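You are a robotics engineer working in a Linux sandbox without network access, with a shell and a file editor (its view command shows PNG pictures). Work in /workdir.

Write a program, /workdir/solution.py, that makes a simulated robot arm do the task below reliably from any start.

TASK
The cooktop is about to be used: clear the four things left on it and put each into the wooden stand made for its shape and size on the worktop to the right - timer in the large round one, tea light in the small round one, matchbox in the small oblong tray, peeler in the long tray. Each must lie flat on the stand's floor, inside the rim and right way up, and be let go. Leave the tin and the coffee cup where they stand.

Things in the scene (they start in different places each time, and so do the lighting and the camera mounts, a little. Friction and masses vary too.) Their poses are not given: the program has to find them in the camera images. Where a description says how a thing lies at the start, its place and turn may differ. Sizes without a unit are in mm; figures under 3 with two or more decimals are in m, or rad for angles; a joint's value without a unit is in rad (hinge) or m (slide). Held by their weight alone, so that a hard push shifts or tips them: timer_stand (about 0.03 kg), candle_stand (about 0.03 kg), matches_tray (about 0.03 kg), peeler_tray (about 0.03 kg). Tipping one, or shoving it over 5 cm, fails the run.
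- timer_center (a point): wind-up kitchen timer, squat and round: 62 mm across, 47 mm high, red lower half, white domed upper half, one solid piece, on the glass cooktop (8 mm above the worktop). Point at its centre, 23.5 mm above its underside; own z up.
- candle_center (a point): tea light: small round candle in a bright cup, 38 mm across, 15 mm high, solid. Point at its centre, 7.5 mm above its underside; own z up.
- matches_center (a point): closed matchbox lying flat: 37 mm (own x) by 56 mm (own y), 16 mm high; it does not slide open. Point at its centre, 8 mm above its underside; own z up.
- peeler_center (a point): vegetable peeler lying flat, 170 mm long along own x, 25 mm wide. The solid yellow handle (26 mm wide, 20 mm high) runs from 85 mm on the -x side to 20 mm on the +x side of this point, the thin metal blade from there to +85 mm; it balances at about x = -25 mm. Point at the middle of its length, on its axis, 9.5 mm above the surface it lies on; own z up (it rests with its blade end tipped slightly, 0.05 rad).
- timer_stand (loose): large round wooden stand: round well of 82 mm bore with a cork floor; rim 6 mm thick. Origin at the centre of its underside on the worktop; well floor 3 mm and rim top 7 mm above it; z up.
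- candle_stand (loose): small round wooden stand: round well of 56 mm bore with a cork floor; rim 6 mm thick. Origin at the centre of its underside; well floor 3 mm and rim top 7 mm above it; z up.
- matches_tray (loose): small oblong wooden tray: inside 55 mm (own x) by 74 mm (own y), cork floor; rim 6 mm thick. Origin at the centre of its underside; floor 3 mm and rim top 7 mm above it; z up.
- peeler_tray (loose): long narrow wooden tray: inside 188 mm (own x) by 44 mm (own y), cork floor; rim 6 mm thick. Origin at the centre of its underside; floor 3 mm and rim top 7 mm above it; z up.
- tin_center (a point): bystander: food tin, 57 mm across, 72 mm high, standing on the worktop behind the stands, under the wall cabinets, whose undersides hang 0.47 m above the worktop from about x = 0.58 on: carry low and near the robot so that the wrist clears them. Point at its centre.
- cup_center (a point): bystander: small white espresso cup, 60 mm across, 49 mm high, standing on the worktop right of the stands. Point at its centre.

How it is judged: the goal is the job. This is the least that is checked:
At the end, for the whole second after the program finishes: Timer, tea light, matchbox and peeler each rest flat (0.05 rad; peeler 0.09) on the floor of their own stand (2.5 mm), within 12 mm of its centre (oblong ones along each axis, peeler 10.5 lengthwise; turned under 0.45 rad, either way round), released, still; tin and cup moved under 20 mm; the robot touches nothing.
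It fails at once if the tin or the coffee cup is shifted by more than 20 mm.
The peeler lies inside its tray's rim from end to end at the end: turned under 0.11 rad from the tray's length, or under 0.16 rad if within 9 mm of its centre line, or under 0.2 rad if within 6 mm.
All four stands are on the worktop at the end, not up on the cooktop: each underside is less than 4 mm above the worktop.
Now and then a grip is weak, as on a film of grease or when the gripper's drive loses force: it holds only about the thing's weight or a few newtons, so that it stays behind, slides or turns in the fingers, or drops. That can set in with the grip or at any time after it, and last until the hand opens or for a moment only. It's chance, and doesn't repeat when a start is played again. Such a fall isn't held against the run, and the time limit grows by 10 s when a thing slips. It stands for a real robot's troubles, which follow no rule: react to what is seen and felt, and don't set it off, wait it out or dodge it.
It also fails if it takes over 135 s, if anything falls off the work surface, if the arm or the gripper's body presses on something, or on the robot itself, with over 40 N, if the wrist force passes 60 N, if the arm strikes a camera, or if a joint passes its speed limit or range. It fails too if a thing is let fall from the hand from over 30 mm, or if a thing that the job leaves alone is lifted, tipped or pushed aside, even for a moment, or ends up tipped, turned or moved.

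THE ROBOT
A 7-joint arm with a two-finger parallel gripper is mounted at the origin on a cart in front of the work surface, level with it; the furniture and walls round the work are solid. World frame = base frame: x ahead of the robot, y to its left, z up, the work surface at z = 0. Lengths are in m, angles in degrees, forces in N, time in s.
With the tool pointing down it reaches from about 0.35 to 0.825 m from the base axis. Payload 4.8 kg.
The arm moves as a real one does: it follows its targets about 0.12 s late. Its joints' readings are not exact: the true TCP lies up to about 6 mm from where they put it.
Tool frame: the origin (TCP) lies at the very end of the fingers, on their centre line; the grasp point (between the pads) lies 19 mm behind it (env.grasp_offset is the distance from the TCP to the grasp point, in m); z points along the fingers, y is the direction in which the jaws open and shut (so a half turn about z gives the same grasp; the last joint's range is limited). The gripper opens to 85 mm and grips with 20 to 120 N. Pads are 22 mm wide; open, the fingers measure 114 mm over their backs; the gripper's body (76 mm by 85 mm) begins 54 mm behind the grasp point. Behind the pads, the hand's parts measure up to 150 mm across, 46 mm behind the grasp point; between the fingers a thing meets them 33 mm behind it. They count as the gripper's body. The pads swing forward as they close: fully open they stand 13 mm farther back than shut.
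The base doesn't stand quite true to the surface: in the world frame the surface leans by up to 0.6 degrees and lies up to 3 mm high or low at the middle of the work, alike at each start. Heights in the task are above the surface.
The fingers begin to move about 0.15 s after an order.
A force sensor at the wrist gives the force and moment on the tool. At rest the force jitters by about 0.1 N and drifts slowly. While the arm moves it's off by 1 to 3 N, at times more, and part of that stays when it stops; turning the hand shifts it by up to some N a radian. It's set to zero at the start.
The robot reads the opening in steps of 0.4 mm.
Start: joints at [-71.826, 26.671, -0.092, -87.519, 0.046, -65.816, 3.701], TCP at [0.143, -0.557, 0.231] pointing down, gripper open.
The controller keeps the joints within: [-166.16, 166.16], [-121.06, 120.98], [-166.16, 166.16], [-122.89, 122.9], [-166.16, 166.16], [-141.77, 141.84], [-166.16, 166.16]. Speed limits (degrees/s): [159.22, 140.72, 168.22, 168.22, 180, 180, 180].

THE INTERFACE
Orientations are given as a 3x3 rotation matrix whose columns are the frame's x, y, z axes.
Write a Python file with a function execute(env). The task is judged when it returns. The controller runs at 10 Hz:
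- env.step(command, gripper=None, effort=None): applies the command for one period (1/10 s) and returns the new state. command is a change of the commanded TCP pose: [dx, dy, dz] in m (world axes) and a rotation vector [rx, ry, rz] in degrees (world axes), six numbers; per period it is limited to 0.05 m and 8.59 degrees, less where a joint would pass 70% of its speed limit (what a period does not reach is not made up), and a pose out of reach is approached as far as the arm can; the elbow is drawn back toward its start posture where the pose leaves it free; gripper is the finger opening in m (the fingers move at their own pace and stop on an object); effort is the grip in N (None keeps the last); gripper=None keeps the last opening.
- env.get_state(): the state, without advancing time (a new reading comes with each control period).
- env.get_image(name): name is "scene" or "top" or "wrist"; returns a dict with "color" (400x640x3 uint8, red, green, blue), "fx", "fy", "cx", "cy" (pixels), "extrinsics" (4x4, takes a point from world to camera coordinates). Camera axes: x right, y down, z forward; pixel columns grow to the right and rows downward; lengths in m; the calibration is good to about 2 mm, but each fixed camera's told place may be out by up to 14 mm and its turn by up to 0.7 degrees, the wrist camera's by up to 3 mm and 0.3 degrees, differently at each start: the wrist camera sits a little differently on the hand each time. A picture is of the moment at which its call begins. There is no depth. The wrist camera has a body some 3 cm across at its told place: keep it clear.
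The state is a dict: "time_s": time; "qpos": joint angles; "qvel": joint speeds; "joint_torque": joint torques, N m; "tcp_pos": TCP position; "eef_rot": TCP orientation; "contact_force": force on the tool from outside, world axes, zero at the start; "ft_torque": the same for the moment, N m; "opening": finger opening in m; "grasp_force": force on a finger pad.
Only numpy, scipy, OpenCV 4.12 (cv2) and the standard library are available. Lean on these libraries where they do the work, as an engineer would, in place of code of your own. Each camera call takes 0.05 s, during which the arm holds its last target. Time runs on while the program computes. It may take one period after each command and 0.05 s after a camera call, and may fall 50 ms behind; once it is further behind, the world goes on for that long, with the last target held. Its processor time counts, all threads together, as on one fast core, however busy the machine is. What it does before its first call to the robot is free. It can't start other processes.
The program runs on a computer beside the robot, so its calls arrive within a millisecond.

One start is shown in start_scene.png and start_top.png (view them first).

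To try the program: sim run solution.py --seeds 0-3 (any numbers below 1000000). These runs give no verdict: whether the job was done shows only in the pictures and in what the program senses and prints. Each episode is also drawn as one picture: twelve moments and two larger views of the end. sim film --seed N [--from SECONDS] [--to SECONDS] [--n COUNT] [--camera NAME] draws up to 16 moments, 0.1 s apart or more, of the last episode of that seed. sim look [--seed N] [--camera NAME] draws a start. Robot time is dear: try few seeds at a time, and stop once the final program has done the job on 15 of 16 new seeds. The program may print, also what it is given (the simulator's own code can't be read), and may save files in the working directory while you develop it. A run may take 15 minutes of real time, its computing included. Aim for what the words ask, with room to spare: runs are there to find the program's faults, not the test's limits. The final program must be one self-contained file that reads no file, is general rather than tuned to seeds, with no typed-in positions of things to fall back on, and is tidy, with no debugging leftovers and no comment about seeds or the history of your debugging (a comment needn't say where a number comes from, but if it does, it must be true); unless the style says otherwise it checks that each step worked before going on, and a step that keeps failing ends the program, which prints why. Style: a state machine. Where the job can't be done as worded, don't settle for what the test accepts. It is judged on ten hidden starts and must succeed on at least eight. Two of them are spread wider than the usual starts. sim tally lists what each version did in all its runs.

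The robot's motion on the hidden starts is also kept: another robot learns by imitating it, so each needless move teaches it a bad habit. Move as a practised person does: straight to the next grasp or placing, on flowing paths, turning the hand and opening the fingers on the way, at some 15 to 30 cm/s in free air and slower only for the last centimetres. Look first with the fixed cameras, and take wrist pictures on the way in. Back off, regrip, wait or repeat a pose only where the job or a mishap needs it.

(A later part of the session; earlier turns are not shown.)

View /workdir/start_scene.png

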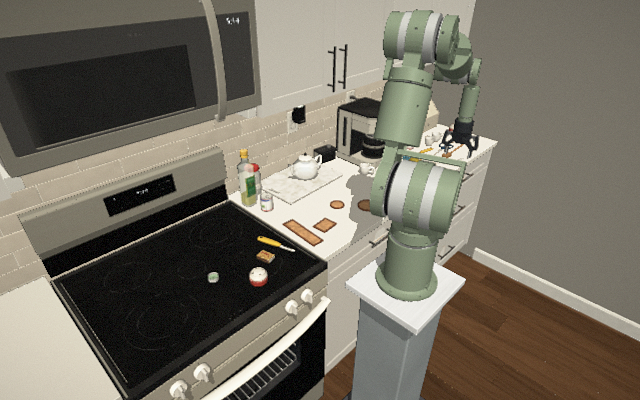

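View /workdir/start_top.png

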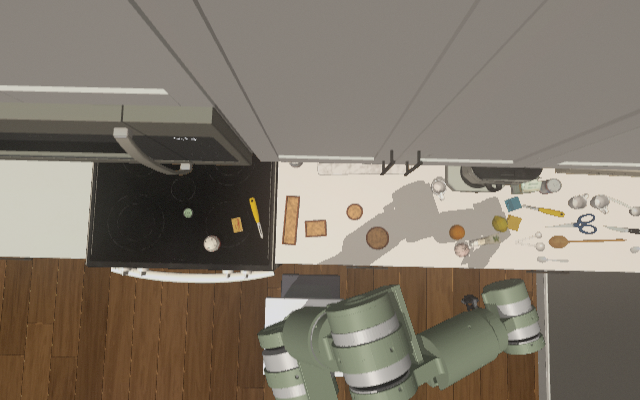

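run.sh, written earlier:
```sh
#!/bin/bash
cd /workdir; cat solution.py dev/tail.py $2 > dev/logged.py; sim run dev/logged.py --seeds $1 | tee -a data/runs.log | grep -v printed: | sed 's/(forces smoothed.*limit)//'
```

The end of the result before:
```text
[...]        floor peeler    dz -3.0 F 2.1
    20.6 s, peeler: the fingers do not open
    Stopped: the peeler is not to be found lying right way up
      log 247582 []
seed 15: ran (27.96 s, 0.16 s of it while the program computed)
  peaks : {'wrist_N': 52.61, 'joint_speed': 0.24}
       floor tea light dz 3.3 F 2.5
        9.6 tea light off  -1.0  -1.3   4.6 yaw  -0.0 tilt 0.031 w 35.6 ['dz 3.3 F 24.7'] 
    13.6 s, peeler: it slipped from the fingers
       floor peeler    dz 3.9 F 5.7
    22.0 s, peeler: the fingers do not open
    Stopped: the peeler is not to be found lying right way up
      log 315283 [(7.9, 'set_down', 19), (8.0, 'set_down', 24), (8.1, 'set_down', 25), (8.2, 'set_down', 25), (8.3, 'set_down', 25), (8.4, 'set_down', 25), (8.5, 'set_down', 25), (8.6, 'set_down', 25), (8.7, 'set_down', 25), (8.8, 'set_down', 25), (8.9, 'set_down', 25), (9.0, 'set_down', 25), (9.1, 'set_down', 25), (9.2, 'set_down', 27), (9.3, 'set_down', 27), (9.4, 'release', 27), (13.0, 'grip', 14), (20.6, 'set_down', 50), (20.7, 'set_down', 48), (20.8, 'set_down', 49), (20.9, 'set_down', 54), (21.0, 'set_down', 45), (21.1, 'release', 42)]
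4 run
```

```bash
cd /workdir; python3 dev/show.py 247582 14.5 21.6 sf | cut -c1-170 | awk 'NR<48 || NR>62'; python3 dev/show.py 247582 14 26 i; cp pics/a.png pics/b.png; python3 dev/show.py 315283 12.8 24 i
```

View /workdir/pics/b.png

View /workdir/pics/a.png

```text
14.55 carry    [407.3 405.9  47.4] yaw 37 err [-2.6 29.9  1.1] F [-0.2  1.7 -0.7] op 24.6/0 gf 13.7
        14.55 fit peeler           [385.5 419.5  41.5] d [ 0.   0.   0.   0.3 -0.6 -0.1] seen 0.42 sup 1.00 sig [0.2 0.2 0.3]
14.70 carry    [414.  378.8  47.9] yaw 35 err [-4.4 26.6  5.5] F [-1.  -0.7 -0. ] op 24.6/0 gf 13.7
14.80 carry    [421.  350.7  47.9] yaw 32 err [-6.9 31.1  2.9] F [-0.5  1.  -1.9] op 24.6/0 gf 13.7
14.90 carry    [428.  322.6  47.4] yaw 28 err [-7.9 29.3  0.7] F [ 0.   1.2 -1.3] op 24.6/0 gf 13.7
15.00 carry    [434.9 294.6  44.4] yaw 25 err [-7.5 27.8  2.7] F [-1.1 -0.6  0.5] op 24.6/0 gf 13.7
15.10 carry    [441.7 267.1  38.5] yaw 21 err [-6.7 27.8  7. ] F [ 1.7 -0.6 -0.1] op 24.6/0 gf 13.7
        15.10 fit peeler           [412.3 283.7  38.9] d [ 0.1 -0.1  0.1  0.3 -0.2  1.2] seen 0.42 sup 1.00 sig [0.2 0.2 0.3]
15.25 carry    [448.6 239.5  33. ] yaw 17 err [-4.9 22.4  8. ] F [-0.1  0.6 -0.1] op 24.6/0 gf 13.7
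15.35 carry    [455.5 211.5  30.6] yaw 13 err [-5.7 31.1  7.3] F [-0.   1.5 -1.3] op 24.6/0 gf 13.7
15.45 carry    [462.5 183.3  30.1] yaw 9 err [-6.5 31.7  4.6] F [ 0.2  0.1 -0.7] op 24.6/0 gf 13.7
15.55 carry    [469.5 155.2  30.1] yaw 5 err [-7.  30.5  3.1] F [ 0.1 -1.5 -0.5] op 24.6/0 gf 13.7
15.65 carry    [476.4 127.1  29.9] yaw 2 err [-6.8 30.4  3.2] F [ 1.   1.4 -1.7] op 24.6/0 gf 13.7
        15.65 fit peeler           [444.5 154.4  26.4] d [ 0.1 -0.   0.1  0.  -0.7  0.4] seen 0.42 sup 1.00 sig [0.2 0.2 0.3]
15.80 carry    [483.4  99.   28.5] yaw -1 err [-5.5 23.8  4.6] F [-0.2  1.9 -0.9] op 24.6/0 gf 13.7
15.90 carry    [490.4  71.   26.4] yaw -4 err [-9.2 29.7  5. ] F [ 0.5  2.1 -1.7] op 24.6/0 gf 13.7
16.00 carry    [497.3  42.9  27.6] yaw -7 err [-13.2  29.6   1. ] F [-1.8  0.3 -1.7] op 24.6/0 gf 13.7
        16.00 fit peeler           [458.8  73.7  22. ] d [ 0.   0.  -0.  -0.  -0.1 -1.3] seen 0.42 sup 1.00 sig [0.2 0.2 0.3]
        16.00 fit peeler stand     [489.4 -24.1  -2.9] d [-0.  -0.1  0.1 -0.3 -0.2 -0.1] seen 0.39 sup 0.88 sig [0.3 0.5 0.6]
16.15 carry    [503.7  16.8  29.1] yaw -8 err [-10.4  20.6  -1.3] F [-0.2  0.  -1.1] op 24.6/0 gf 13.7
16.25 carry    [508.5  -2.6  28.1] yaw -8 err [-10.1  20.2   0.7] F [-0.9  0.4 -0.5] op 24.6/0 gf 13.7
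        16.25 fit peeler           [473.3  20.5  22.2] d [ 0.  -0.1  0.1  0.  -0.5 -0.4] seen 0.42 sup 1.00 sig [0.2 0.2 0.3]
        16.25 fit peeler stand     [489.1 -23.9  -3.2] d [-0.4  0.2 -0.3  0.2  0.  -0.1] seen 0.48 sup 0.95 sig [0.2 0.4 0.7]
16.40 carry    [511.6 -16.1  25.8] yaw -8 err [-6.9  8.3  3.6] F [-0.1 -0.7 -1.2] op 24.6/0 gf 13.7
16.50 carry    [513.8 -25.1  22.5] yaw -8 err [-5.   8.6  5.2] F [-0.1 -0.2 -0.9] op 24.6/0 gf 13.7
        16.50 fit peeler           [483.7 -13.2  20.9] d [ 0.  -0.   0.  -0.2 -0.6 -0.2] seen 0.42 sup 1.00 sig [0.2 0.2 0.3]
        16.50 fit peeler stand     [488.7 -23.7  -3.2] d [-0.4  0.2  0.1  0.5 -0.2  0.2] seen 0.46 sup 0.89 sig [0.2 0.2 0.7]
16.65 carry    [514.  -26.9  16.3] yaw -8 err [-1.9  1.6  6. ] F [ 1.3  0.7 -1. ] op 24.6/0 gf 13.7
16.75 carry    [513.9 -26.8  11.7] yaw -8 err [-2.2  0.   5.7] F [-0.  -0.1 -0.2] op 24.6/0 gf 13.7
16.85 carry    [513.9 -26.8   9.5] yaw -8 err [-0.7  0.3  3.2] F [-0.1 -0.2 -0.5] op 24.6/0 gf 13.7
16.95 set_down [513.9 -26.8   9.5] yaw -8 err [0.1 0.6 0.5] F [ 0.5  0.  -0.7] op 24.6/0 gf 13.7
17.05 set_down [513.9 -26.8   9.5] yaw -8 err [0.9 0.3 0. ] F [ 0.1  0.3 -0.8] op 24.6/0 gf 13.7
17.15 set_down [513.9 -26.8   9.5] yaw -8 err [ 1.5 -0.1 -0.1] F [ 0.3  0.2 -0.5] op 24.6/0 gf 13.7
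17.25 set_down [513.9 -26.8   9.2] yaw -8 err [ 1.9 -0.2  0.1] F [ 0.1  0.4 -0.8] op 24.6/0 gf 13.7
17.35 set_down [513.9 -26.8   8.9] yaw -8 err [ 1.6 -0.3  0. ] F [ 0.2  0.4 -0.8] op 24.6/0 gf 13.7
17.45 set_down [513.9 -26.8   8.6] yaw -8 err [ 0.3 -0.4 -0. ] F [ 0.1  0.3 -0.4] op 24.6/0 gf 13.7
17.55 set_down [513.9 -26.8   8.3] yaw -8 err [ 0.  -0.5  0.5] F [ 0.2  0.3 -0.5] op 24.6/0 gf 13.7
17.65 set_down [513.9 -26.8   8. ] yaw -8 err [ 0.4 -0.4  1. ] F [ 0.3  0.2 -0.8] op 24.6/0 gf 13.7
17.75 set_down [513.9 -26.8   7.7] yaw -8 err [ 0.5 -0.4  1.3] F [-0.   0.5 -0.7] op 24.6/0 gf 13.7
17.85 set_down [513.9 -26.8   7.4] yaw -8 err [ 0.4 -0.4  1.3] F [-0.1  0.3 -0.8] op 24.6/0 gf 13.7
17.95 set_down [513.9 -26.8   7.1] yaw -8 err [ 0.3 -0.4  1.3] F [-0.1  0.1 -0.8] op 24.6/0 gf 13.7
18.05 set_down [513.9 -26.8   6.8] yaw -8 err [ 0.4 -0.4  1.4] F [ 0.1  0.1 -0.8] op 24.6/0 gf 13.7
18.15 set_down [513.9 -26.8   6.5] yaw -8 err [ 0.4 -0.4  1.5] F [ 0.2  0.1 -1. ] op 24.6/0 gf 13.7
18.25 set_down [513.9 -26.8   6.2] yaw -8 err [ 0.5 -0.4  1.6] F [ 0.1  0.2 -1. ] op 24.6/0 gf 13.7
18.35 set_down [513.9 -26.8   5.9] yaw -8 err [ 0.5 -0.4  1.7] F [-0.3 -0.2  0.3] op 24.6/0 gf 13.8
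18.45 set_down [513.9 -26.8   5.6] yaw -8 err [ 0.6 -0.4  1.8] F [-0.1 -0.1  1.1] op 24.6/0 gf 14.0
18.55 set_down [513.9 -26.8   5.3] yaw -8 err [ 0.7 -0.4  1.9] F [-0.  -0.1  1.1] op 24.6/0 gf 14.1
20.15 release  [513.9 -26.8   3.8] yaw -8 err [-0.4 -0.6 -0.8] F [-0.5  1.   8.2] op 32.1/40 gf 20.3
20.25 release  [513.9 -26.8   4.1] yaw -8 err [-0.4 -0.6 -1.1] F [-0.9  1.3  9.3] op 32.1/40 gf 20.6
20.35 release  [513.9 -26.8   4.4] yaw -8 err [-0.4 -0.6 -1.3] F [ 0.2  0.1 -0.8] op 32.1/40 gf 20.2
20.45 release  [513.9 -26.8   4.4] yaw -8 err [-0.4 -0.6 -1. ] F [-0.   0.2 -1.2] op 32.1/40 gf 20.0
20.55 release  [513.9 -26.8   4.4] yaw -8 err [ 0.  -0.5 -0.4] F [ 0.3  0.2 -1.3] op 32.1/40 gf 20.0
20.65 search   [513.9 -26.8   4.4] yaw -8 err [ 0.5 -0.5  0.3] F [ 0.4  0.2 -1.2] op 32.1/47 gf 20.0
20.75 search   [513.9 -26.8   4.4] yaw -8 err [ 0.7 -0.5  0.6] F [ 0.2  0.4 -1.3] op 32.1/47 gf 20.0
20.85 search   [513.9 -26.8   7. ] yaw -8 err [ 0.5 -0.5 -1.6] F [ 0.4  0.5 -1.4] op 32.1/47 gf 20.0
20.95 search   [513.9 -26.8  14.3] yaw -8 err [-0.9 -0.4 -7.1] F [ 0.5  0.4 -2.2] op 32.1/47 gf 20.0
21.05 search   [513.9 -26.8  24.7] yaw -8 err [ -2.5  -0.2 -12.2] F [ 0.2  0.1 -1.6] op 32.1/47 gf 20.0
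21.15 search   [513.9 -26.8  36.3] yaw -8 err [ -3.5   0.3 -14.1] F [-0.   0.2 -2.2] op 32.1/47 gf 20.0
21.25 search   [513.9 -26.8  46.7] yaw -8 err [ -4.3  -0.6 -12.2] F [-0.6  0.3 -1.4] op 32.1/47 gf 20.0
21.35 search   [513.9 -26.8  53.9] yaw -8 err [-3.  -1.6 -7. ] F [ 0.  -0.2 -1. ] op 32.1/47 gf 20.0
21.45 search   [513.9 -26.8  56.5] yaw -8 err [ 0.4 -1.2 -0.4] F [ 0.8  0.4 -0.8] op 32.1/47 gf 20.0
        21.45 fit peeler           [480.9 -40.5  -5.5] d [ -3.    0.6  -1.  -12.5 -17.4  30. ] seen 0.95 sup 0.38 sig [1.5 0.8 2.8]
        21.45 fit peeler           [480.7 -40.   -4.2] d [-3.1  1.1  0.3 -6.   5.3 20.9] seen 0.92 sup 0.34 sig [1.1 0.8 2.9]
21.60 search   [510.7 -26.6  56.5] yaw -8 err [ 4.6 -0.4  2.7] F [ 0.7  0.4 -1.1] op 32.1/47 gf 20.0
```

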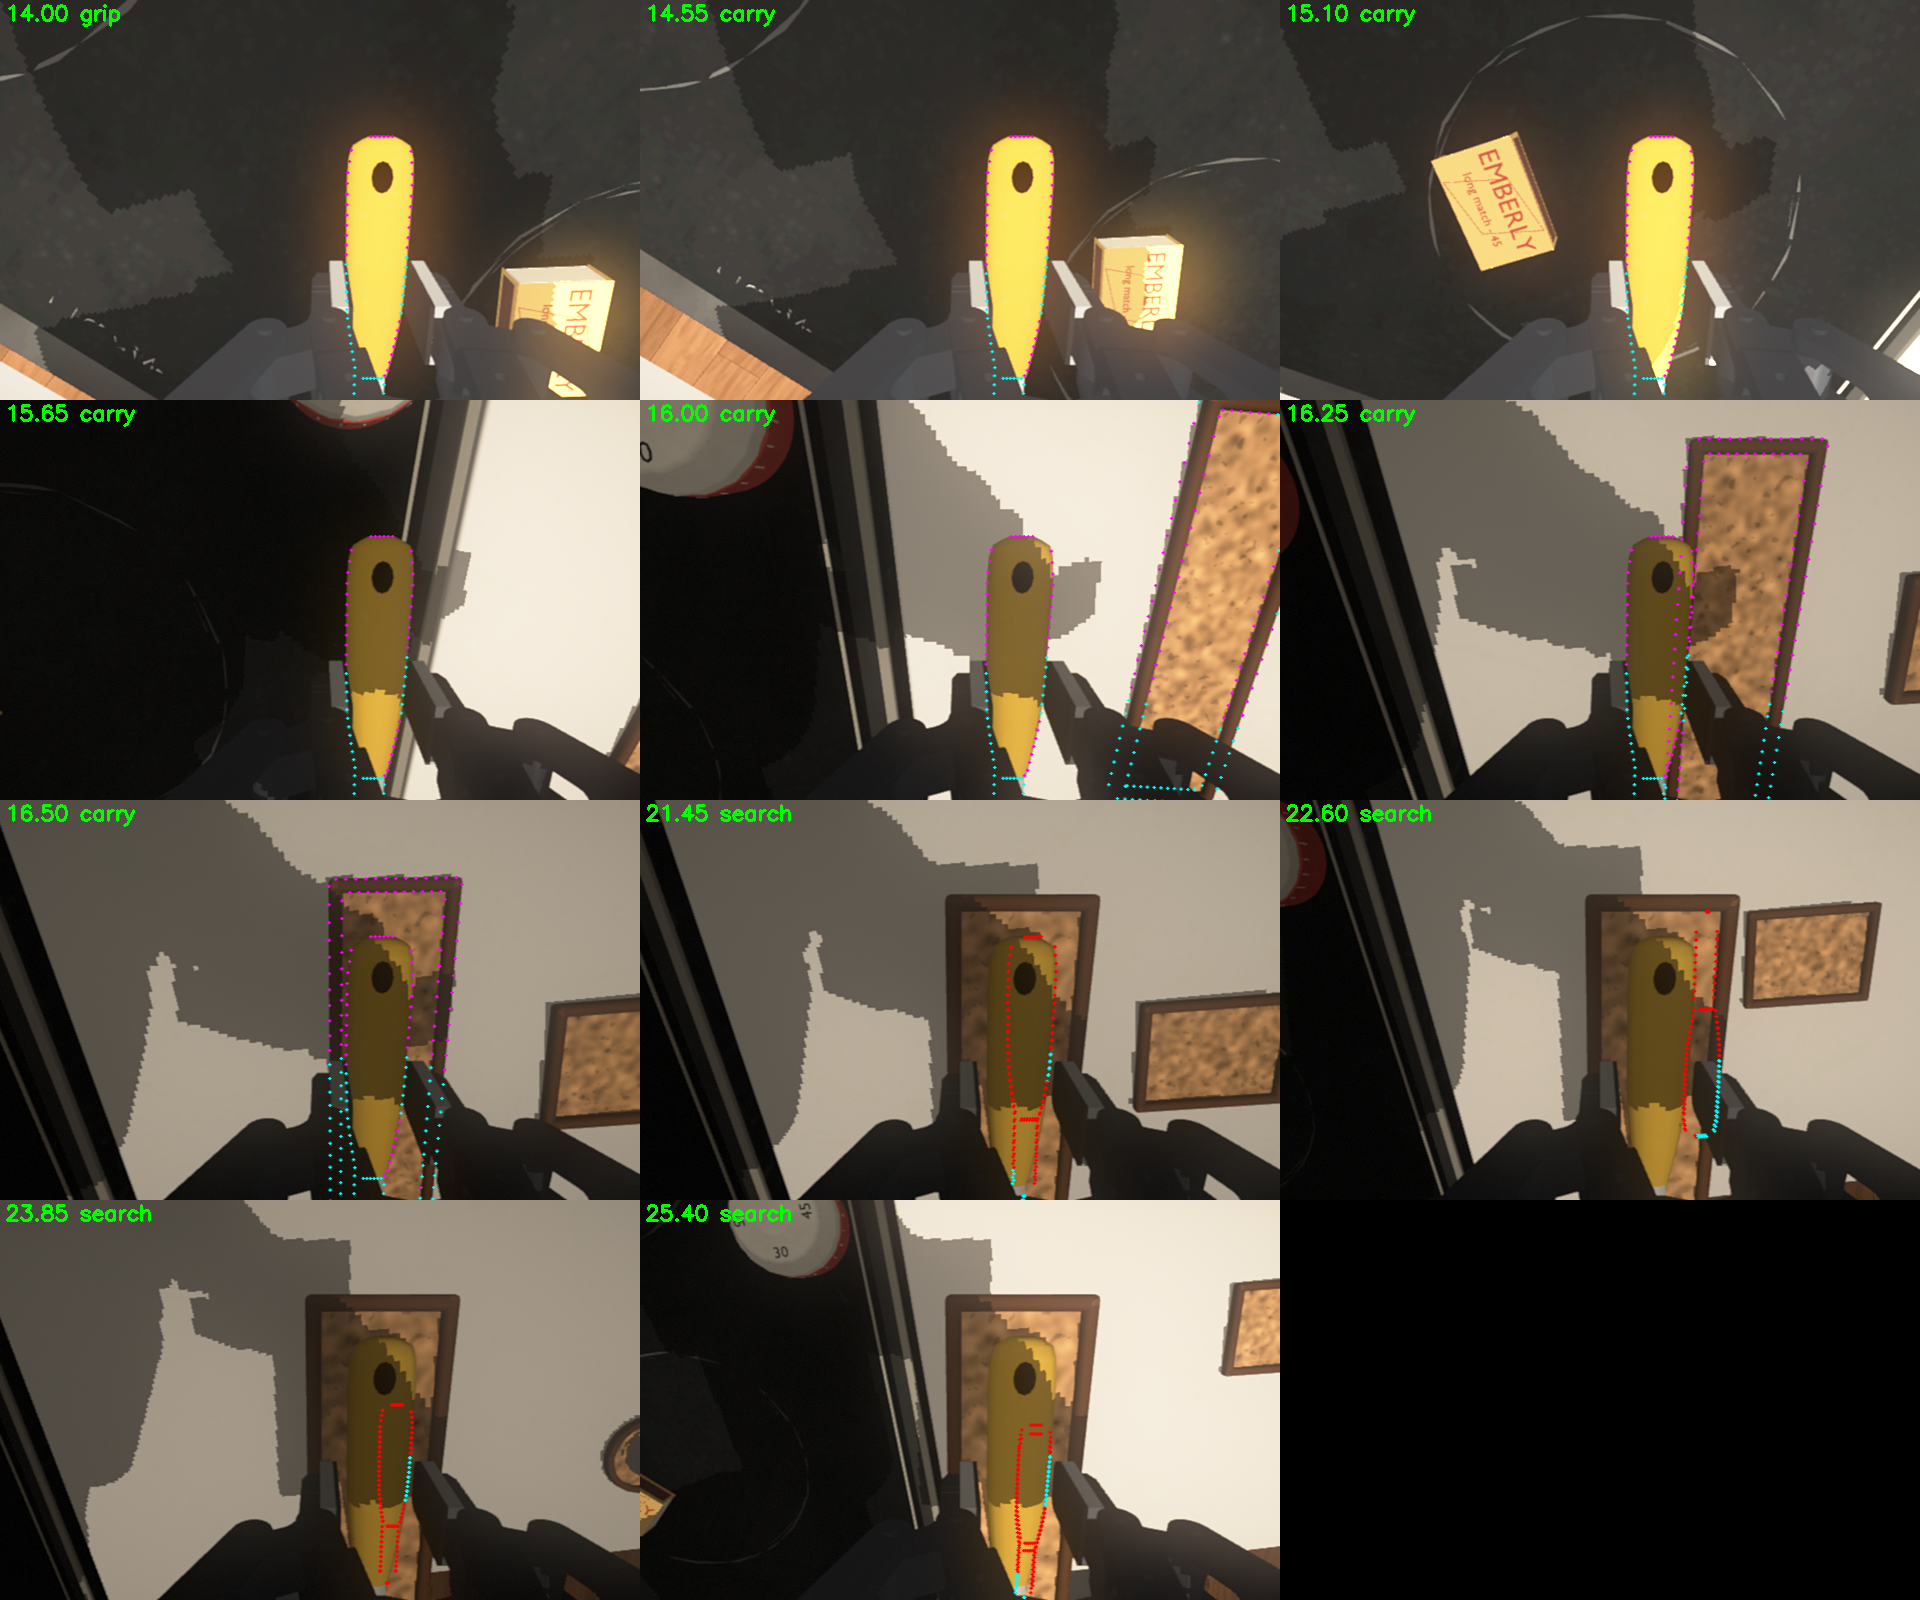

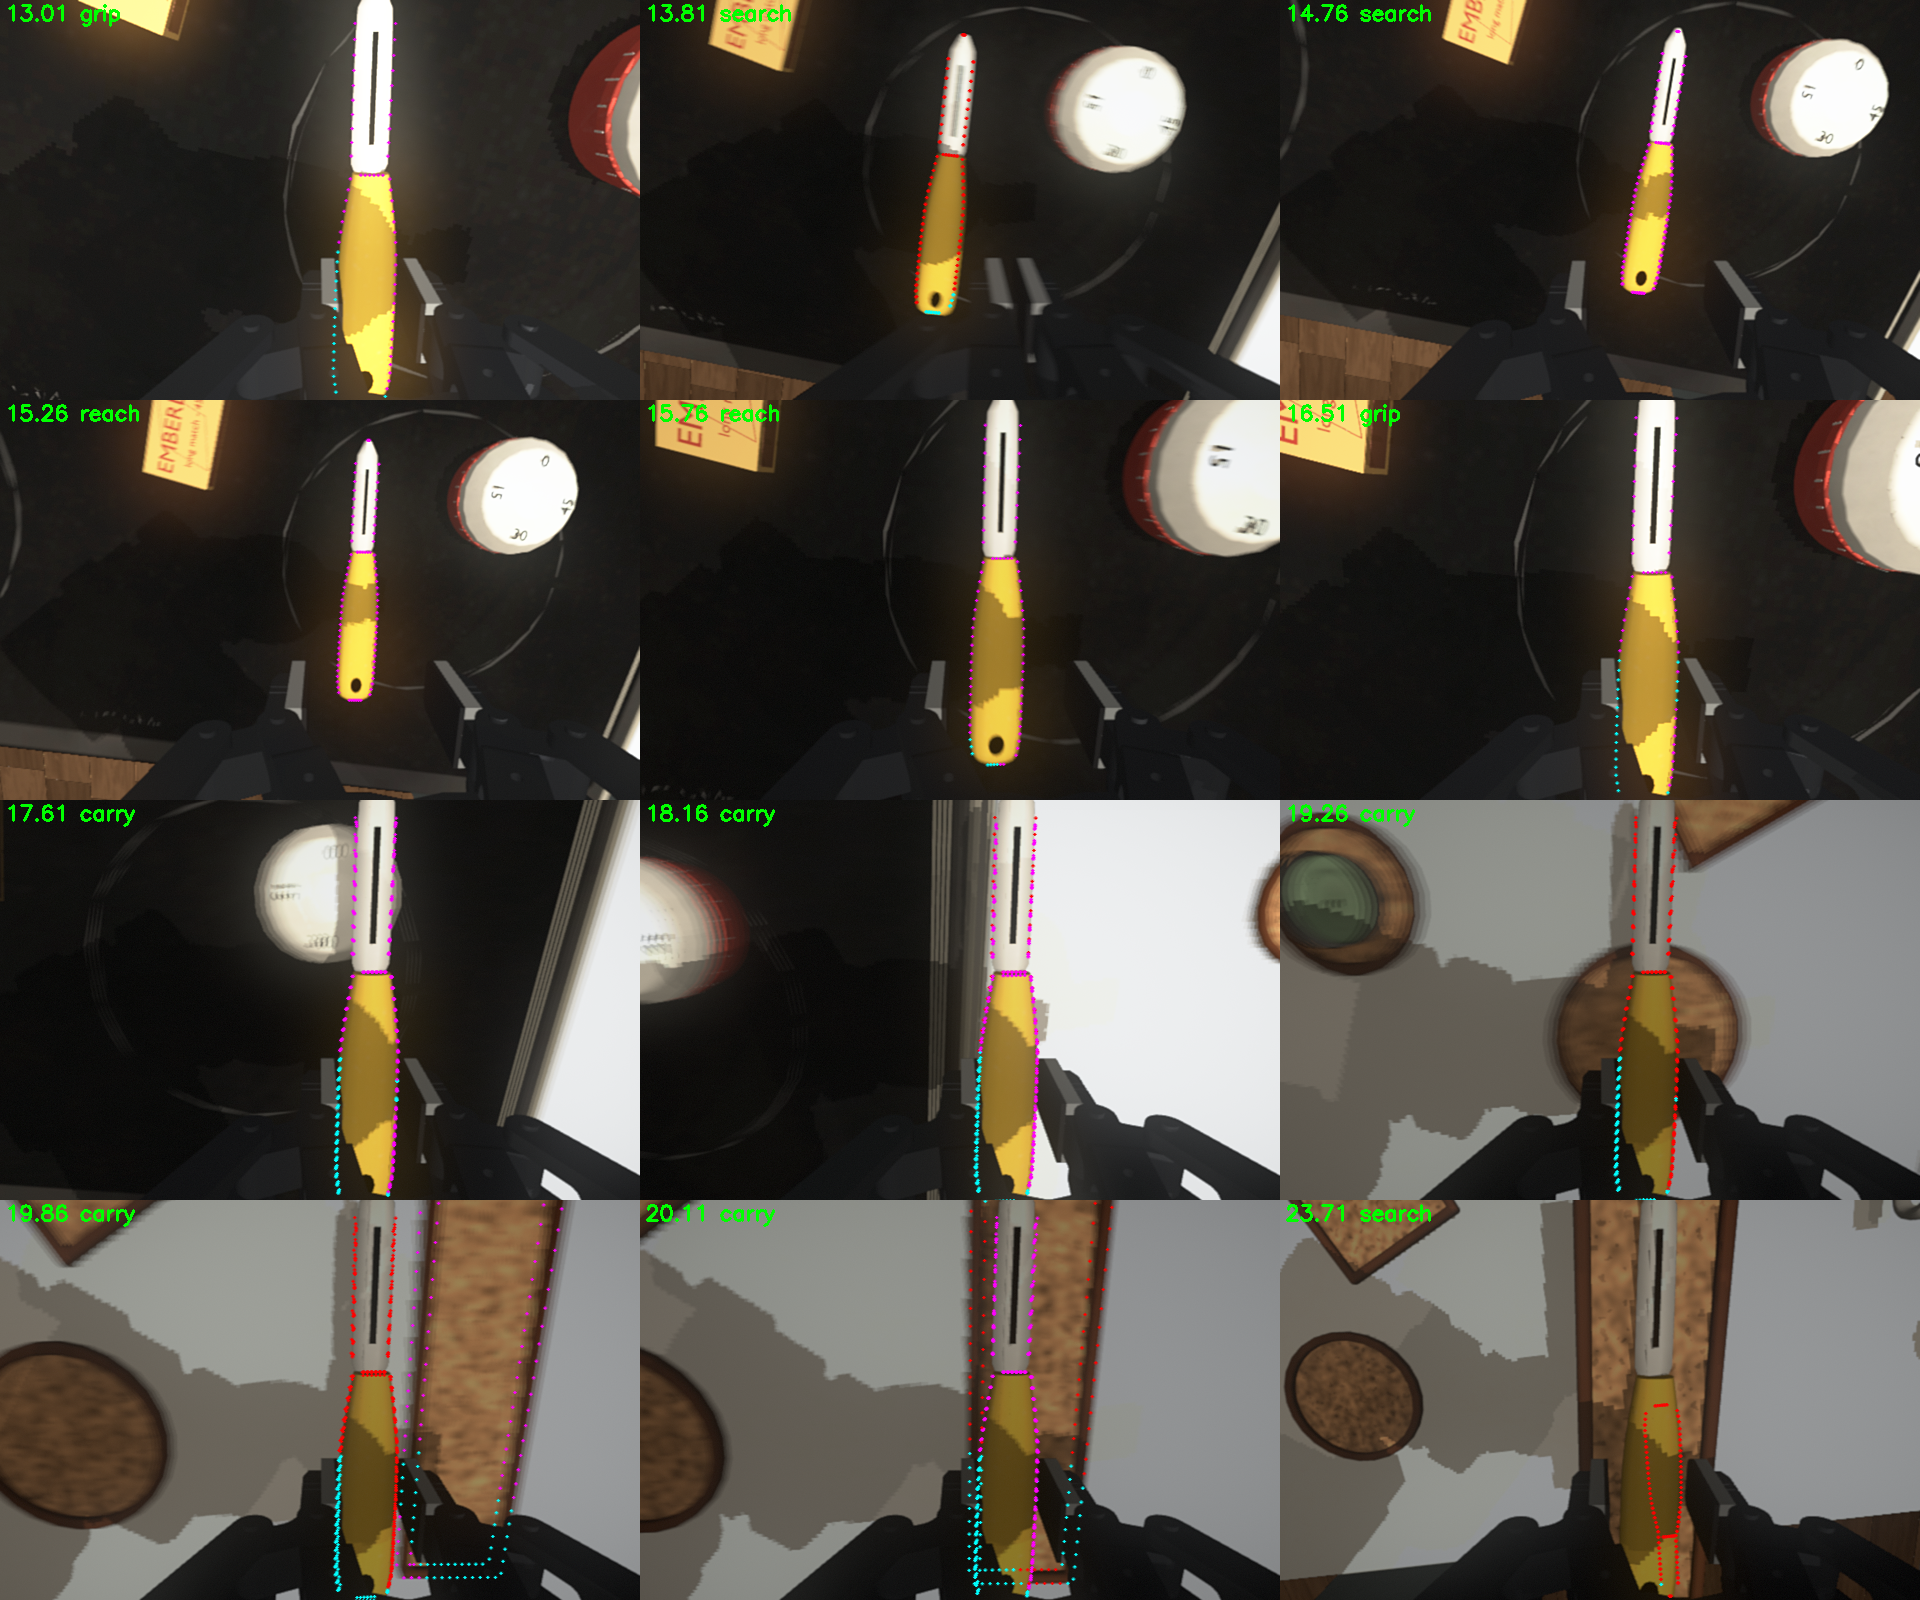

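```bash
cd /workdir && wc -l solution.py && sed -n 1,600p solution.py
```

```bash
cd /workdir && sed -n '600,$p' solution.py
```

```bash
cd /workdir && cat dev/tail.py dev/run.sh dev/ed.py dev/show.py; sim tally
```

```text
1374 solution.py
"""Clear the cooktop: put timer, tea light, matchbox and peeler into their stands.

The top camera gives the rough layout.  Outline models are then fitted to wrist pictures
taken on the way, which gives every pose relative to the hand.  The state machine in `Job`
(survey, choose, reach, grip, carry, set down, release, search, leave) does the work.
Lengths are in m and angles in rad.  A hand "spot" is (x, y, z, yaw), tool pointing down.
"""
from collections import namedtuple
from functools import cached_property

import cv2
import numpy as np
from scipy import fft
from scipy.ndimage import gaussian_filter1d, maximum_filter1d
from scipy.spatial.transform import Rotation

cv2.setNumThreads(1)

PERIOD = 0.1
TIME_LIMIT = 128.0
UP = np.array([0.0, 0.0, 1.0])

COOKTOP_Z = 0.008
STAND_FLOOR = 0.003
STAND_RIM = 0.007
RIM_WIDTH = 0.006
HANDLE_CENTRE = np.array([-0.034, 0.0, 0.0])    # in the peeler's frame
BACK_ROW_X = 0.585      # behind this the worktop holds the tin and other tall things
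FRONT_X = 0.34          # a load carried nearer than this could fall off the front edge
# Overhanging furniture: front x, right y, left y, underside z.
OVERHANGS = ((0.595, -2.0, 0.16, 0.470),      # wall cabinets
             (0.565, -0.32, -0.19, 0.485),    # their handles
             (0.550, 0.14, 2.0, 0.515))       # microwave with its handle

MAX_OPENING = 0.085
GRIP_FORCE = 20.0
WRIST_HEIGHT = 0.366    # wrist axis above the TCP
EASY_RADIUS = 0.43      # nearer to the base, the elbow has to swing out
MAX_TWIST = 2.6         # of the last joint

SPEED = 0.29
ACCELERATION = 0.7
TURN_LEVER = 0.24       # a turn of 1 rad takes as long as this much travel
MIN_CLEARANCE = 0.009
CRUISE_CLEARANCE = 0.018
RELEASE_GAP = 0.003    # the arm is too stiff to press a thing onto the floor gently
TOUCH_FORCE = 6.0
FIRM_GRIP = 8.0
MAX_TRIES = 5


Grasp = namedtuple("Grasp", "yaw along width opening")


class Failure(Exception):
    """The job cannot go on."""


class Mishap(Exception):
    """A step went wrong in a way that a fresh look and another try can mend."""


# ---------------------------------------------------------------- geometry

def wrap(angle, period=2 * np.pi):
    return (angle + period / 2) % period - period / 2


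def turn(yaw):
    c, s = np.cos(yaw), np.sin(yaw)
    return np.array([[c, -s, 0.0], [s, c, 0.0], [0.0, 0.0, 1.0]])


def tool_down(yaw):
    return turn(yaw) * [1.0, -1.0, -1.0]


def heading(rot):
    return np.arctan2(rot[1, 0], rot[0, 0])


def bearing(point):
    return np.arctan2(point[..., 1], point[..., 0])


def pose_of(pos, rot):
    pose = np.eye(4)
    pose[:3, :3], pose[:3, 3] = rot, pos
    return pose


def apply(pose, points):
    return points @ pose[:3, :3].T + pose[:3, 3]


def tilt_of(pose):
    return np.arccos(np.clip(pose[2, 2], -1.0, 1.0))


def moved_by(pose, change):
    """Shift a pose by change[:3] and turn it about its origin by change[3:]."""
    return pose_of(pose[:3, 3] + change[:3],
                   Rotation.from_rotvec(change[3:]).as_matrix() @ pose[:3, :3])


def difference(pose, other):
    return np.r_[pose[:3, 3] - other[:3, 3],
                 Rotation.from_matrix(pose[:3, :3] @ other[:3, :3].T).as_rotvec()]


def spread(sigmas, rot=np.eye(3)):
    """Pose covariance from six standard deviations along and about the axes of `rot`."""
    axes = np.kron(np.eye(2), rot)
    return axes @ np.diag(np.square(sigmas)) @ axes.T


def box(xs, ys, zs):
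    return np.array([[x, y, z] for x in xs for y in ys for z in zs])


def swept(spots, points):
    """World xy of points fixed to the hand (z up), for each spot."""
    c, s = np.cos(spots[:, 3:]), np.sin(spots[:, 3:])
    return np.dstack([spots[:, :1] + c * points[:, 0] - s * points[:, 1],
                      spots[:, 1:2] + s * points[:, 0] + c * points[:, 1]])


# ---------------------------------------------------------------- shape models

def circle(radius, count=48):
    """Points and outward normals of a circle."""
    a = np.arange(count) * 2 * np.pi / count
    normals = np.c_[np.cos(a), np.sin(a), np.zeros(count)]
    return radius * normals, normals


def rectangle(size_x, size_y, spacing=0.004):
    """Points and outward normals of a rectangle, without its corners."""
    points, normals = [], []
    for k in range(4):
        depth, length = (size_x, size_y) if k % 2 == 0 else (size_y, size_x)
        rot = turn(k * np.pi / 2)
        for t in np.linspace(0.003 - length / 2, length / 2 - 0.003, min(int(length / spacing), 26)):
            points.append(rot @ [depth / 2, t, 0.0])
            normals.append(rot[:, 0])
    return np.array(points), np.array(normals)


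def wall(outline, profile, side=1, polarity=0):
    """An edge seen along a wall whose section is `profile`, a list of (inset, height).

    From any viewpoint the edge is the outermost (side 1) or innermost (side -1) point of
    the section.  Polarity 1 means brighter inside, -1 darker inside, 0 either.
    """
    points, normals = outline
    sections = np.stack([points - inset * normals + z * UP for inset, z in profile], axis=1)
    return sections, np.cross(UP, normals), side, polarity


class Shape:
    """Visible edges of a solid, and discs (x, y, radius) that cover its footprint."""

    def __init__(self, walls, height=0.0, discs=(), period=None, yellow=False):
        depth = max(w[0].shape[1] for w in walls)
        self.sections = np.concatenate(
            [np.pad(w[0], ((0, 0), (0, depth - w[0].shape[1]), (0, 0)), "edge") for w in walls])
        self.tangents = np.concatenate([w[1] for w in walls])
        self.side = np.concatenate([np.full(len(w[1]), w[2]) for w in walls])
        self.polarity = np.concatenate([np.full(len(w[1]), w[3]) for w in walls])
        self.points = np.unique(self.sections.reshape(-1, 3), axis=0)
        self.height = height
        self.discs = np.array(discs)
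        self.period = period    # turn after which it looks the same; None if round
        self.yellow = yellow    # whether its edges show in tint rather than in brightness

    def lowest(self, pose):
        """Height of the lowest point of the underside."""
        return apply(pose, self.points * [1.0, 1.0, 0.0])[:, 2].min()


def oblong_discs(size_x, size_y):
    radius = min(size_x, size_y) / 4
    xs, ys = (np.linspace(radius - s / 2, s / 2 - radius, int(np.ceil(s / radius / 2)))
              for s in (size_x, size_y))
    return [(x, y, 1.25 * radius) for x in xs for y in ys]


def stand_shape(inside):
    outside = np.add(inside, 2 * RIM_WIDTH)
    if len(inside) == 1:
        inner, outer = circle(inside[0] / 2), circle(outside[0] / 2)
        discs, period = [(0, 0, outside[0] / 2)], None
    else:
        inner, outer = rectangle(*inside), rectangle(*outside)
        discs, period = oblong_discs(*outside), np.pi
    glow = 0.0003    # bright surroundings make the dark rim look this much thinner on each side
    return Shape([wall(outer, [(glow, 0), (glow, STAND_RIM)], 1, -1),
                  wall(inner, [(-glow, STAND_FLOOR), (-glow, STAND_RIM)], -1, 1)],
                 STAND_RIM, discs, period)


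def round_shape(radius, profile):
    return Shape([wall(circle(radius), profile)], profile[-1][1], [(0, 0, radius)])


def matchbox_shape():
    outline = rectangle(0.0376, 0.0564, 0.003)
    return Shape([wall(outline, [(0, 0.0145)]), wall(outline, [(0, 0), (0, 0.0145)])],
                 0.016, oblong_discs(0.037, 0.056), np.pi, yellow=True)


def peeler_shape():
    """A handle of oval section with a flat blade."""
    axis, blade = 0.0072, 0.0032    # heights
    walls = []
    for side in (-1, 1):
        x = np.linspace(-0.080, 0.018, 24)
        half = np.interp(x, (-0.082, -0.07, -0.05, -0.03, -0.01, 0.005, 0.018),
                         (0.0109, 0.0125, 0.0124, 0.0122, 0.0115, 0.0095, 0.0074))
        sections = np.stack([np.c_[x, side * half * np.cos(a), axis + 0.77 * half * np.sin(a)]
                             for a in np.linspace(-1.2, 1.2, 9)], axis=1)
        normals = np.c_[-np.gradient(half, x), np.full_like(x, side), 0 * x]
        walls.append((sections, np.cross(UP, normals), 1, 0))
        edge = np.linspace([0.026, side * 0.007, 0], [0.072, side * 0.007, 0], 10)
        walls.append(wall((edge, np.tile([0.0, side, 0.0], (10, 1))), [(0, blade)]))
    butt = [(0.002, axis - 0.005), (0, axis), (0.002, axis + 0.005)]
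    for x, half, count, profile in ((-0.085, 0.004, 6, butt),
                                    (0.0203, 0.004, 6, [(0, axis + 0.004)]),
                                    (0.085, 0.0005, 3, [(0, blade)])):
        edge = np.linspace([x, -half, 0], [x, half, 0], count)
        walls.append(wall((edge, np.tile([np.sign(x), 0.0, 0.0], (count, 1))), profile))
    discs = [(x, 0, 0.014 if x < 0.02 else 0.010) for x in np.linspace(-0.073, 0.077, 11)]
    return Shape(walls, 0.022, discs, 2 * np.pi, yellow=True)


def pads_shape():
    """Edges of the fully open pads that the wrist camera sees, in the tool frame."""
    walls = []
    for side in (-1, 1):
        for start, end, count in (([0.011, 0.044, -0.022], [0.011, 0.044, -0.044], 14),
                                  ([-0.0108, 0.0426, -0.019], [-0.0108, 0.0426, -0.030], 8),
                                  ([0.007, 0.0426, -0.0132], [-0.007, 0.0426, -0.0132], 12),
                                  ([0.011, 0.043, -0.0171], [0.011, 0.048, -0.0171], 8)):
            edge = np.linspace(start, end, count) * [1, side, 1]
            walls.append((edge[:, None], np.tile(edge[-1] - edge[0], (count, 1)), 1, 0))
    return Shape(walls)


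def pad_setback(opening):
    """How far the finger ends stand behind the TCP: they swing on an arc."""
    return np.interp(opening, [0.0, 0.026, 0.038, 0.05, 0.062, 0.074, 0.085],
                     [0.0, 0.0012, 0.0024, 0.0041, 0.0063, 0.0093, 0.013])


def hand_discs(*openings):
    """Discs (x, y, radius, underside above the TCP) that cover the hand at these openings."""
    discs = [(0, 0, 0.045, 0.052)]
    for side in (-1, 1):
        discs.append((0, side * 0.053, 0.024, 0.055))
        for opening in openings:
            gap, tip = opening / 2, pad_setback(opening)
            discs += [(x, side * (gap + 0.007), 0.008, tip) for x in (-0.005, 0.005)]
            discs.append((0, side * (gap + 0.014), 0.016, tip + 0.026))
    return np.array(discs)


def wrist_surface():
    """Points on top of the wrist and forearm: ahead, to the left and above the TCP."""
    points = [(0.05 * np.sin(a), left, 0.05 * np.cos(a))
              for a in np.linspace(0, np.pi / 2, 8) for left in (-0.015, 0.04, 0.1, 0.15)]
    back, top = np.array([-0.79, 0.0, 0.62]), np.array([0.62, 0.0, 0.79])
    points += [d * back + min(0.056, 0.04 + 0.2 * d) * (np.cos(a) * top + [0, np.sin(a), 0])
               + [0, 0.064, 0] for d in np.arange(0.02, 0.25, 0.015) for a in (-0.7, 0.0, 0.7)]
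    return np.array(points) + WRIST_HEIGHT * UP


WRIST_SURFACE = wrist_surface()


# ---------------------------------------------------------------- outline fitting

TINT_GAIN = 20.0    # makes a step in tint comparable with a relative step in brightness


class View:
    """A picture with its camera model, and a mask of what is hidden in it."""

    def __init__(self, shot, shift=np.zeros(3), zoom=1):
        self.color = cv2.resize(shot["color"], None, fx=zoom, fy=zoom)
        self.image = cv2.GaussianBlur(self.color.astype(np.float32), (3, 3), 0.6)
        self.focal = np.array([shot["fx"], shot["fy"]]) * zoom
        self.centre = (np.array([shot["cx"], shot["cy"]]) + 0.5) * zoom - 0.5
        camera = np.linalg.inv(shot["extrinsics"])
        self.rot, self.pos = camera[:3, :3], camera[:3, 3] + shift
        self.hidden = np.ones(self.color.shape[:2], np.uint8)
        self.hidden[3:-3, 3:-3] = 0
        self._fields = {}

    def project(self, points):
        local = (points - self.pos) @ self.rot
        return local[..., :2] / np.maximum(local[..., 2:], 0.01) * self.focal + self.centre

    def on_plane(self, pixel, z):
        ray = self.rot @ np.append((pixel - self.centre) / self.focal, 1.0)
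        return self.pos + ray * (z - self.pos[2]) / ray[2]

    def silhouette(self, points):
        return cv2.convexHull(np.round(self.project(points)).astype(np.int32))

    def hide(self, points):
        hull = self.silhouette(points)
        cv2.fillConvexPoly(self.hidden, hull, 1)
        cv2.polylines(self.hidden, [hull], True, 1, 5)

    def hide_hand(self, hand, opening):
        tip = -pad_setback(opening)
        for side in (-1, 1):
            gap = side * opening / 2
            pad = box((-0.011, 0.011), (gap, gap + side * 0.009), (tip, tip - 0.038))
            back = box((-0.008, 0.008), (gap, gap + side * 0.013), (tip - 0.015,))
            knuckle = box((-0.014, 0.014), (gap, gap + side * 0.026), (tip - 0.046,))
            links = np.r_[box((-0.019, 0.019), (side * 0.008, side * 0.072), (-0.085,)),
                          box((-0.014, 0.014), (gap + side * 0.04,), (tip - 0.05,))]
            for part in (pad, np.r_[back, knuckle], np.r_[knuckle, links]):
                self.hide(apply(hand, part))

    def shows(self, pixels):
        rows, cols = self.hidden.shape
        u, v = np.clip(np.round(pixels), 0, [cols - 1, rows - 1]).astype(int).T
        return self.hidden[v, u] == 0

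    def outline(self, shape, pose):
        """The shape's edge points as seen from here: world points, pixels, image normals."""
        sections = apply(pose, shape.sections)
        tangents = shape.tangents @ pose[:3, :3].T
        rays = sections - self.pos
        outward = np.cross(rays[:, 0], tangents)
        forward = np.cross(tangents, outward)
        angles = np.einsum("nkc,nc->nk", rays, outward) / np.einsum("nkc,nc->nk", rays, forward)
        points = sections[np.arange(len(rays)), np.argmax(angles * shape.side[:, None], axis=1)]
        pixels = self.project(points)
        along = self.project(points + 1e-3 * tangents) - pixels
        return points, pixels, along[:, ::-1] * [-1, 1] / np.linalg.norm(along, axis=1)[:, None]

    def share_seen(self, shape, pose):
        return self.shows(self.outline(shape, pose)[1]).mean()

    @cached_property
    def tint(self):
        """Above zero for yellow and green, below for red, zero for cork and greys, even in shade."""
        tint = cv2.transform(self.image, np.float32([[-0.42, 1.0, -0.58]]))
        tint /= cv2.transform(self.image, np.ones((1, 3), np.float32)) + 45
        return tint - np.median(tint[::8, ::8])

    @cached_property
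    def plain_tint(self):
        """The tint without thin red print."""
        return cv2.morphologyEx(self.tint, cv2.MORPH_CLOSE, np.ones((9, 9), np.uint8))

    def edge_field(self, yellow):
        """Half-size picture of edge directions: signed in channels 0-1, unsigned in 2-3."""
        if yellow not in self._fields:
            def gradients(picture):
                return [cv2.Sobel(picture, cv2.CV_32F, dx, 1 - dx, scale=0.25) for dx in (1, 0)]

            small = cv2.pyrDown(self.image)
            gx, gy = gradients(small)
            mean = np.full((1, 3), 1 / 3, np.float32)
            level = cv2.transform(small, mean) + 30
            sx, sy = cv2.transform(gx, mean) / level, cv2.transform(gy, mean) / level
            cos2 = cv2.transform(gx * gx - gy * gy, mean) / level ** 2
            sin2 = cv2.transform(2 * gx * gy, mean) / level ** 2
            if yellow:
                tx, ty = gradients(cv2.pyrDown(self.plain_tint) * TINT_GAIN / 2)
                cos2, sin2 = 0.05 * cos2 + tx * tx - ty * ty, 0.05 * sin2 + 2 * tx * ty
            shown = 1 - self.hidden[::2, ::2]
            signed = shown / (cv2.magnitude(sx, sy) + 0.1)
            unsigned = shown / (cv2.magnitude(cos2, sin2) + 0.02)
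            self._fields[yellow] = cv2.merge(
                [sx * signed, sy * signed, cos2 * unsigned, sin2 * unsigned])
        return self._fields[yellow]


def slide(view, shape, pose, reach):
    """Slide the outline over the picture by up to `reach`; return the best score and pose."""
    _, pixels, normals = view.outline(shape, pose)
    nx, ny = normals.T
    free = shape.polarity == 0
    weights = np.c_[-shape.polarity * nx, -shape.polarity * ny,
                    free * (nx * nx - ny * ny), free * 2 * nx * ny].astype(np.float32)
    anchor = pose[:3, 3] + shape.height / 2 * UP
    n = int(reach * view.focal[0] / np.linalg.norm(anchor - view.pos) / 2) + 1
    field = view.edge_field(shape.yellow)
    rows, cols = field.shape[:2]
    total = np.zeros((2 * n + 1, 2 * n + 1), np.float32)
    for (u, v), weight in zip((np.round(pixels / 2).astype(int) - n).tolist(), weights):
        u0, v0, u1, v1 = max(u, 0), max(v, 0), min(u + 2 * n + 1, cols), min(v + 2 * n + 1, rows)
        if u0 < u1 and v0 < v1:
            total[v0 - v:v1 - v, u0 - u:u1 - u] += cv2.transform(field[v0:v1, u0:u1], weight[None])
    offsets = np.arange(-n, n + 1)
    total *= 1 - 0.1 * (offsets[:, None] ** 2 + offsets ** 2) / n ** 2
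    _, best, _, corner = cv2.minMaxLoc(total)
    pixel = view.project(anchor) + 2 * (np.array(corner) - n)
    shift = view.on_plane(pixel, anchor[2]) - anchor
    return best / len(pixels), pose_of(pose[:3, 3] + shift, pose[:3, :3])


def best_slide(view, shape, poses, reach):
    return max((slide(view, shape, pose, reach) for pose in poses), key=lambda r: r[0])[1]


def find_edges(view, pixels, normals, polarity, yellow, window):
    """Distance along each normal to the likeliest edge, and whether there is one."""
    steps = np.arange(-window - 2, window + 3, dtype=np.float32)
    grid = (pixels[:, None] + normals[:, None] * steps[:, None]).astype(np.float32)
    samples = cv2.remap(view.image, grid, None, cv2.INTER_LINEAR, borderMode=cv2.BORDER_REPLICATE)
    change = samples[:, 2:] - samples[:, :-2]
    strength = np.linalg.norm(change, axis=2)
    level = samples[:, 1:-1].mean(axis=2)
    if yellow:
        tint = cv2.remap(view.plain_tint, grid, None, cv2.INTER_LINEAR)
        falling = np.maximum(tint[:, :-2] - tint[:, 2:], 0)
        strength = np.hypot(0.4 * strength, TINT_GAIN * level * falling)
    strength[change.sum(axis=2) * polarity[:, None] > 0] = 0
    before, here, after = strength[:, :-2], strength[:, 1:-1], strength[:, 2:]
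    contrast = here / (level[:, 1:-1] + 30)
    peaks = (here >= before) & (here > after) & (contrast > 0.12)
    merit = peaks * np.minimum(contrast, 0.6) * np.exp(-(steps[2:-2] / window) ** 2)
    index = np.arange(len(pixels)), np.argmax(merit, axis=1)
    bend = np.maximum(2 * here[index] - before[index] - after[index], 1e-6)
    gaps = steps[2:-2][index[1]] + 0.5 * (after[index] - before[index]) / bend
    return np.where(peaks[index], gaps, 0.0), peaks[index]


class Fit:
    """Robust fit of a shape's outline to a picture, weighed against a prior pose.

    `seen` is the share of the outline in view, `support` the share of that lying on edges.
    """

    def __init__(self, view, shape, prior, cov, start=None):
        self.pose, self.cov = prior if start is None else start, cov
        self.seen = self.support = 0.0
        prior_info = np.linalg.inv(cov)
        for window in (7, 5, 4, 3, 2):
            points, pixels, normals = view.outline(shape, self.pose)
            shown = view.shows(pixels)
            if shown.sum() < 12:
                return
            points, pixels, normals = points[shown], pixels[shown], normals[shown]
            gaps, found = find_edges(view, pixels, normals, shape.polarity[shown], shape.yellow,
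                                     window)
            nudged = view.project(points[:, None] + 1e-5 * np.eye(3)) - pixels[:, None]
            slopes = np.einsum("nkc,nc->nk", nudged, normals) / 1e-5
            jacobian = np.c_[slopes, np.cross(points - self.pose[:3, 3], slopes)]
            pull = prior_info @ difference(prior, self.pose)
            change = np.zeros(6)
            for _ in range(3):
                errors = gaps - jacobian @ change
                weights = found / (1 + (errors / (0.6 * window)) ** 2) ** 2 * 50 / len(shown)
                info = jacobian.T @ (weights[:, None] * jacobian) + prior_info
                change = np.linalg.solve(info, jacobian.T @ (weights * gaps) + pull)
            self.pose = moved_by(self.pose, change)
        self.cov = np.linalg.inv(info)
        self.seen = shown.mean()
        self.support = np.mean(found & (np.abs(gaps - jacobian @ change) < 1.5))


# ---------------------------------------------------------------- what is on the surface

class Item:
    """A rigid object, with its pose (origin at the centre of its underside) as far as known."""

    def __init__(self, name, shape, colour=None, patch=None):
        self.name, self.shape = name, shape
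        self.colour, self.patch = colour, patch and Patch(patch)
        self.pose = self.cov = self.top_pos = None
        self.seen_from = None    # hand position of the last wrist picture that showed it

    def discs(self):
        """Footprint discs in the world: x, y, radius, top."""
        local = self.shape.discs
        tops = apply(self.pose, np.c_[local[:, :2], np.full(len(local), self.shape.height)])
        return np.c_[tops[:, :2], local[:, 2], tops[:, 2] + local[:, 2] * np.sin(tilt_of(self.pose))]

    def unsettle(self, distance, angle=0.0):
        self.cov = self.cov + spread([distance, distance, distance / 4, 0, 0, angle])

    def track(self, view, hand_pos):
        """Refine the pose from a wrist picture; say whether it was found there."""
        if view.share_seen(self.shape, self.pose) < (0.55 if self.seen_from is None else 0.25):
            return False
        cov = self.cov
        if self.seen_from is not None:    # the joint readings' error changes as the arm moves
            drift = 0.0003 + 0.012 * np.linalg.norm(hand_pos - self.seen_from)
            cov = cov + spread([drift, drift, drift, 0, 0, drift])
        sigma, start = np.sqrt(max(cov[0, 0], cov[1, 1])), self.pose
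        if sigma > 0.002:
            turns = (-0.06, 0.0, 0.06) if self.shape.period and cov[5, 5] > 0.03 ** 2 else (0.0,)
            poses = [moved_by(self.pose, np.r_[np.zeros(5), a]) for a in turns]
            start = best_slide(view, self.shape, poses, min(3 * sigma, 0.045))
        fit = Fit(view, self.shape, self.pose, cov, start)
        if fit.support < 0.7 or fit.seen < (0.55 if self.seen_from is None else 0.25):
            return False
        self.pose, self.cov, self.seen_from = fit.pose, fit.cov, hand_pos
        return True


class Thing(Item):
    """One of the things to move, with its stand and the ways to grasp it.

    A grasp is (hand yaw in the thing's frame, place along its x axis, width, extra cost).
    `slack` is the room it has in its stand to each side.
    """

    def __init__(self, name, shape, colour, patch, inside, slack, tip_height, grasps):
        super().__init__(name, shape, colour, patch)
        self.stand = Item(name + " stand", stand_shape(inside), "cork",
                          tuple(np.add(inside, 2 * RIM_WIDTH)))
        self.slack, self.tip_height, self.grasps = slack, tip_height, grasps
        self.done = False
        self.tries = 0

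    def in_stand(self):
        """Whether it lies level and inside the rim, and so on the stand's floor."""
        local = np.linalg.inv(self.stand.pose) @ self.pose
        if tilt_of(local) > 0.12:
            return False
        if self.shape.period is None:
            return np.hypot(*local[:2, 3]) < self.slack
        room = np.abs(self.shape.points[:, :2]).max(axis=0) + self.slack
        return bool(np.all(np.abs(apply(local, self.shape.points)[:, :2]) < room))


def make_things():
    def any_way(width):
        return [(a, 0.0, width, 0.0) for a in np.radians(np.arange(-180, 180, 10))]

    timer_profile = [(0.0019, 0), (0.0002, 0.006), (0, 0.022), (0.0011, 0.034), (0.0063, 0.042),
                     (0.018, 0.047)]
    return [
        Thing("peeler", peeler_shape(), "warm", (0.102, 0.021), (0.188, 0.044), 0.009, 0.0052,
              [(a, x, 0.025, 30 * abs(x + 0.025) + 0.5 * (a == 0))
               for a in (0, np.pi) for x in (-0.025, -0.04, -0.01, -0.055)]),
        Thing("matchbox", matchbox_shape(), "warm", (0.037, 0.056), (0.055, 0.074), 0.009, 0.0055,
              [(a, 0.0, 0.037, 0.0) for a in (-np.pi / 2, np.pi / 2)]
              + [(a, 0.0, 0.0555, 1.2) for a in (0, np.pi)]),
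        Thing("tea light", round_shape(0.019, [(0, 0), (0.0003, 0.0144)]), "green", (0.034,), (0.056,),
              0.009, 0.0055, any_way(0.037)),
        Thing("timer", round_shape(0.031, timer_profile), "pale", (0.060,), (0.082,),
              0.010, 0.010, any_way(0.062))]


def tinted_blobs(view, z):
    """Centre and yaw of the longer side of the largest yellow or green blobs."""
    mask = np.uint8(view.plain_tint > 0.022) & (1 - view.hidden)
    mask = cv2.morphologyEx(mask, cv2.MORPH_OPEN, np.ones((11, 11), np.uint8))
    contours = cv2.findContours(mask, cv2.RETR_EXTERNAL, cv2.CHAIN_APPROX_NONE)[0]
    for contour in sorted(contours, key=cv2.contourArea, reverse=True)[:4]:
        points = np.array([view.on_plane(pixel, z) for pixel in contour[::3, 0]])
        (x, y), (a, b), angle = cv2.minAreaRect(np.float32(points[:, :2]))
        yield np.array([x, y, z]), np.radians(angle + 90 * (b > a))


def right_way_up(view, thing, pose):
    """Whether the colours inside a fitted outline are those of this thing's upper side."""
    inside = np.zeros_like(view.hidden)
    cv2.fillConvexPoly(inside, view.silhouette(apply(pose, thing.shape.points)), 1)
    inside = inside > view.hidden
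    red, green, blue = view.image[inside].T
    tinted, reddish = np.mean(view.plain_tint[inside] > 0.02), np.mean(view.tint[inside] < -0.025)
    burnt_out = np.mean(green > 240) > 0.4    # by the exposure for the dark glass
    return {"peeler": tinted > 0.3,
            "matchbox": tinted > 0.55 and (burnt_out or np.mean(view.tint[inside] < 0.005) > 0.03),
            "tea light": burnt_out or (tinted > 0.25 and np.mean(green > 0.97 * red) > 0.25),
            "timer": np.mean(blue > 0.6 * red) > 0.5 and reddish > 0.002}[thing.name]


# ---------------------------------------------------------------- survey from the top camera

CELL = 0.004
MAP_X, MAP_Y = np.meshgrid(0.24 + CELL * np.arange(120), -0.62 + CELL * np.arange(360),
                           indexing="ij")


class Patch:
    """Matched filters for a disc (one size) or a rectangle (two) on the map, at every yaw."""

    def __init__(self, size):
        self.size = size
        self.yaws = np.radians(np.arange(0, 180, 6)) if len(size) == 2 else np.zeros(1)
        x, y = np.meshgrid(*(fft.fftfreq(n) * n * CELL for n in MAP_X.shape), indexing="ij")
        distance = np.array([self.distance(x, y, yaw) for yaw in self.yaws])
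        inside, ring = distance < -0.001, (distance > 0.002) & (distance < 0.010)
        kernels = inside / inside.sum((1, 2), keepdims=True) - ring / ring.sum((1, 2), keepdims=True)
        self.spectra = fft.rfft2(kernels.astype(np.float32))

    def distance(self, x, y, yaw):
        """Distance from the patch's edge, negative inside."""
        if len(self.size) == 1:
```

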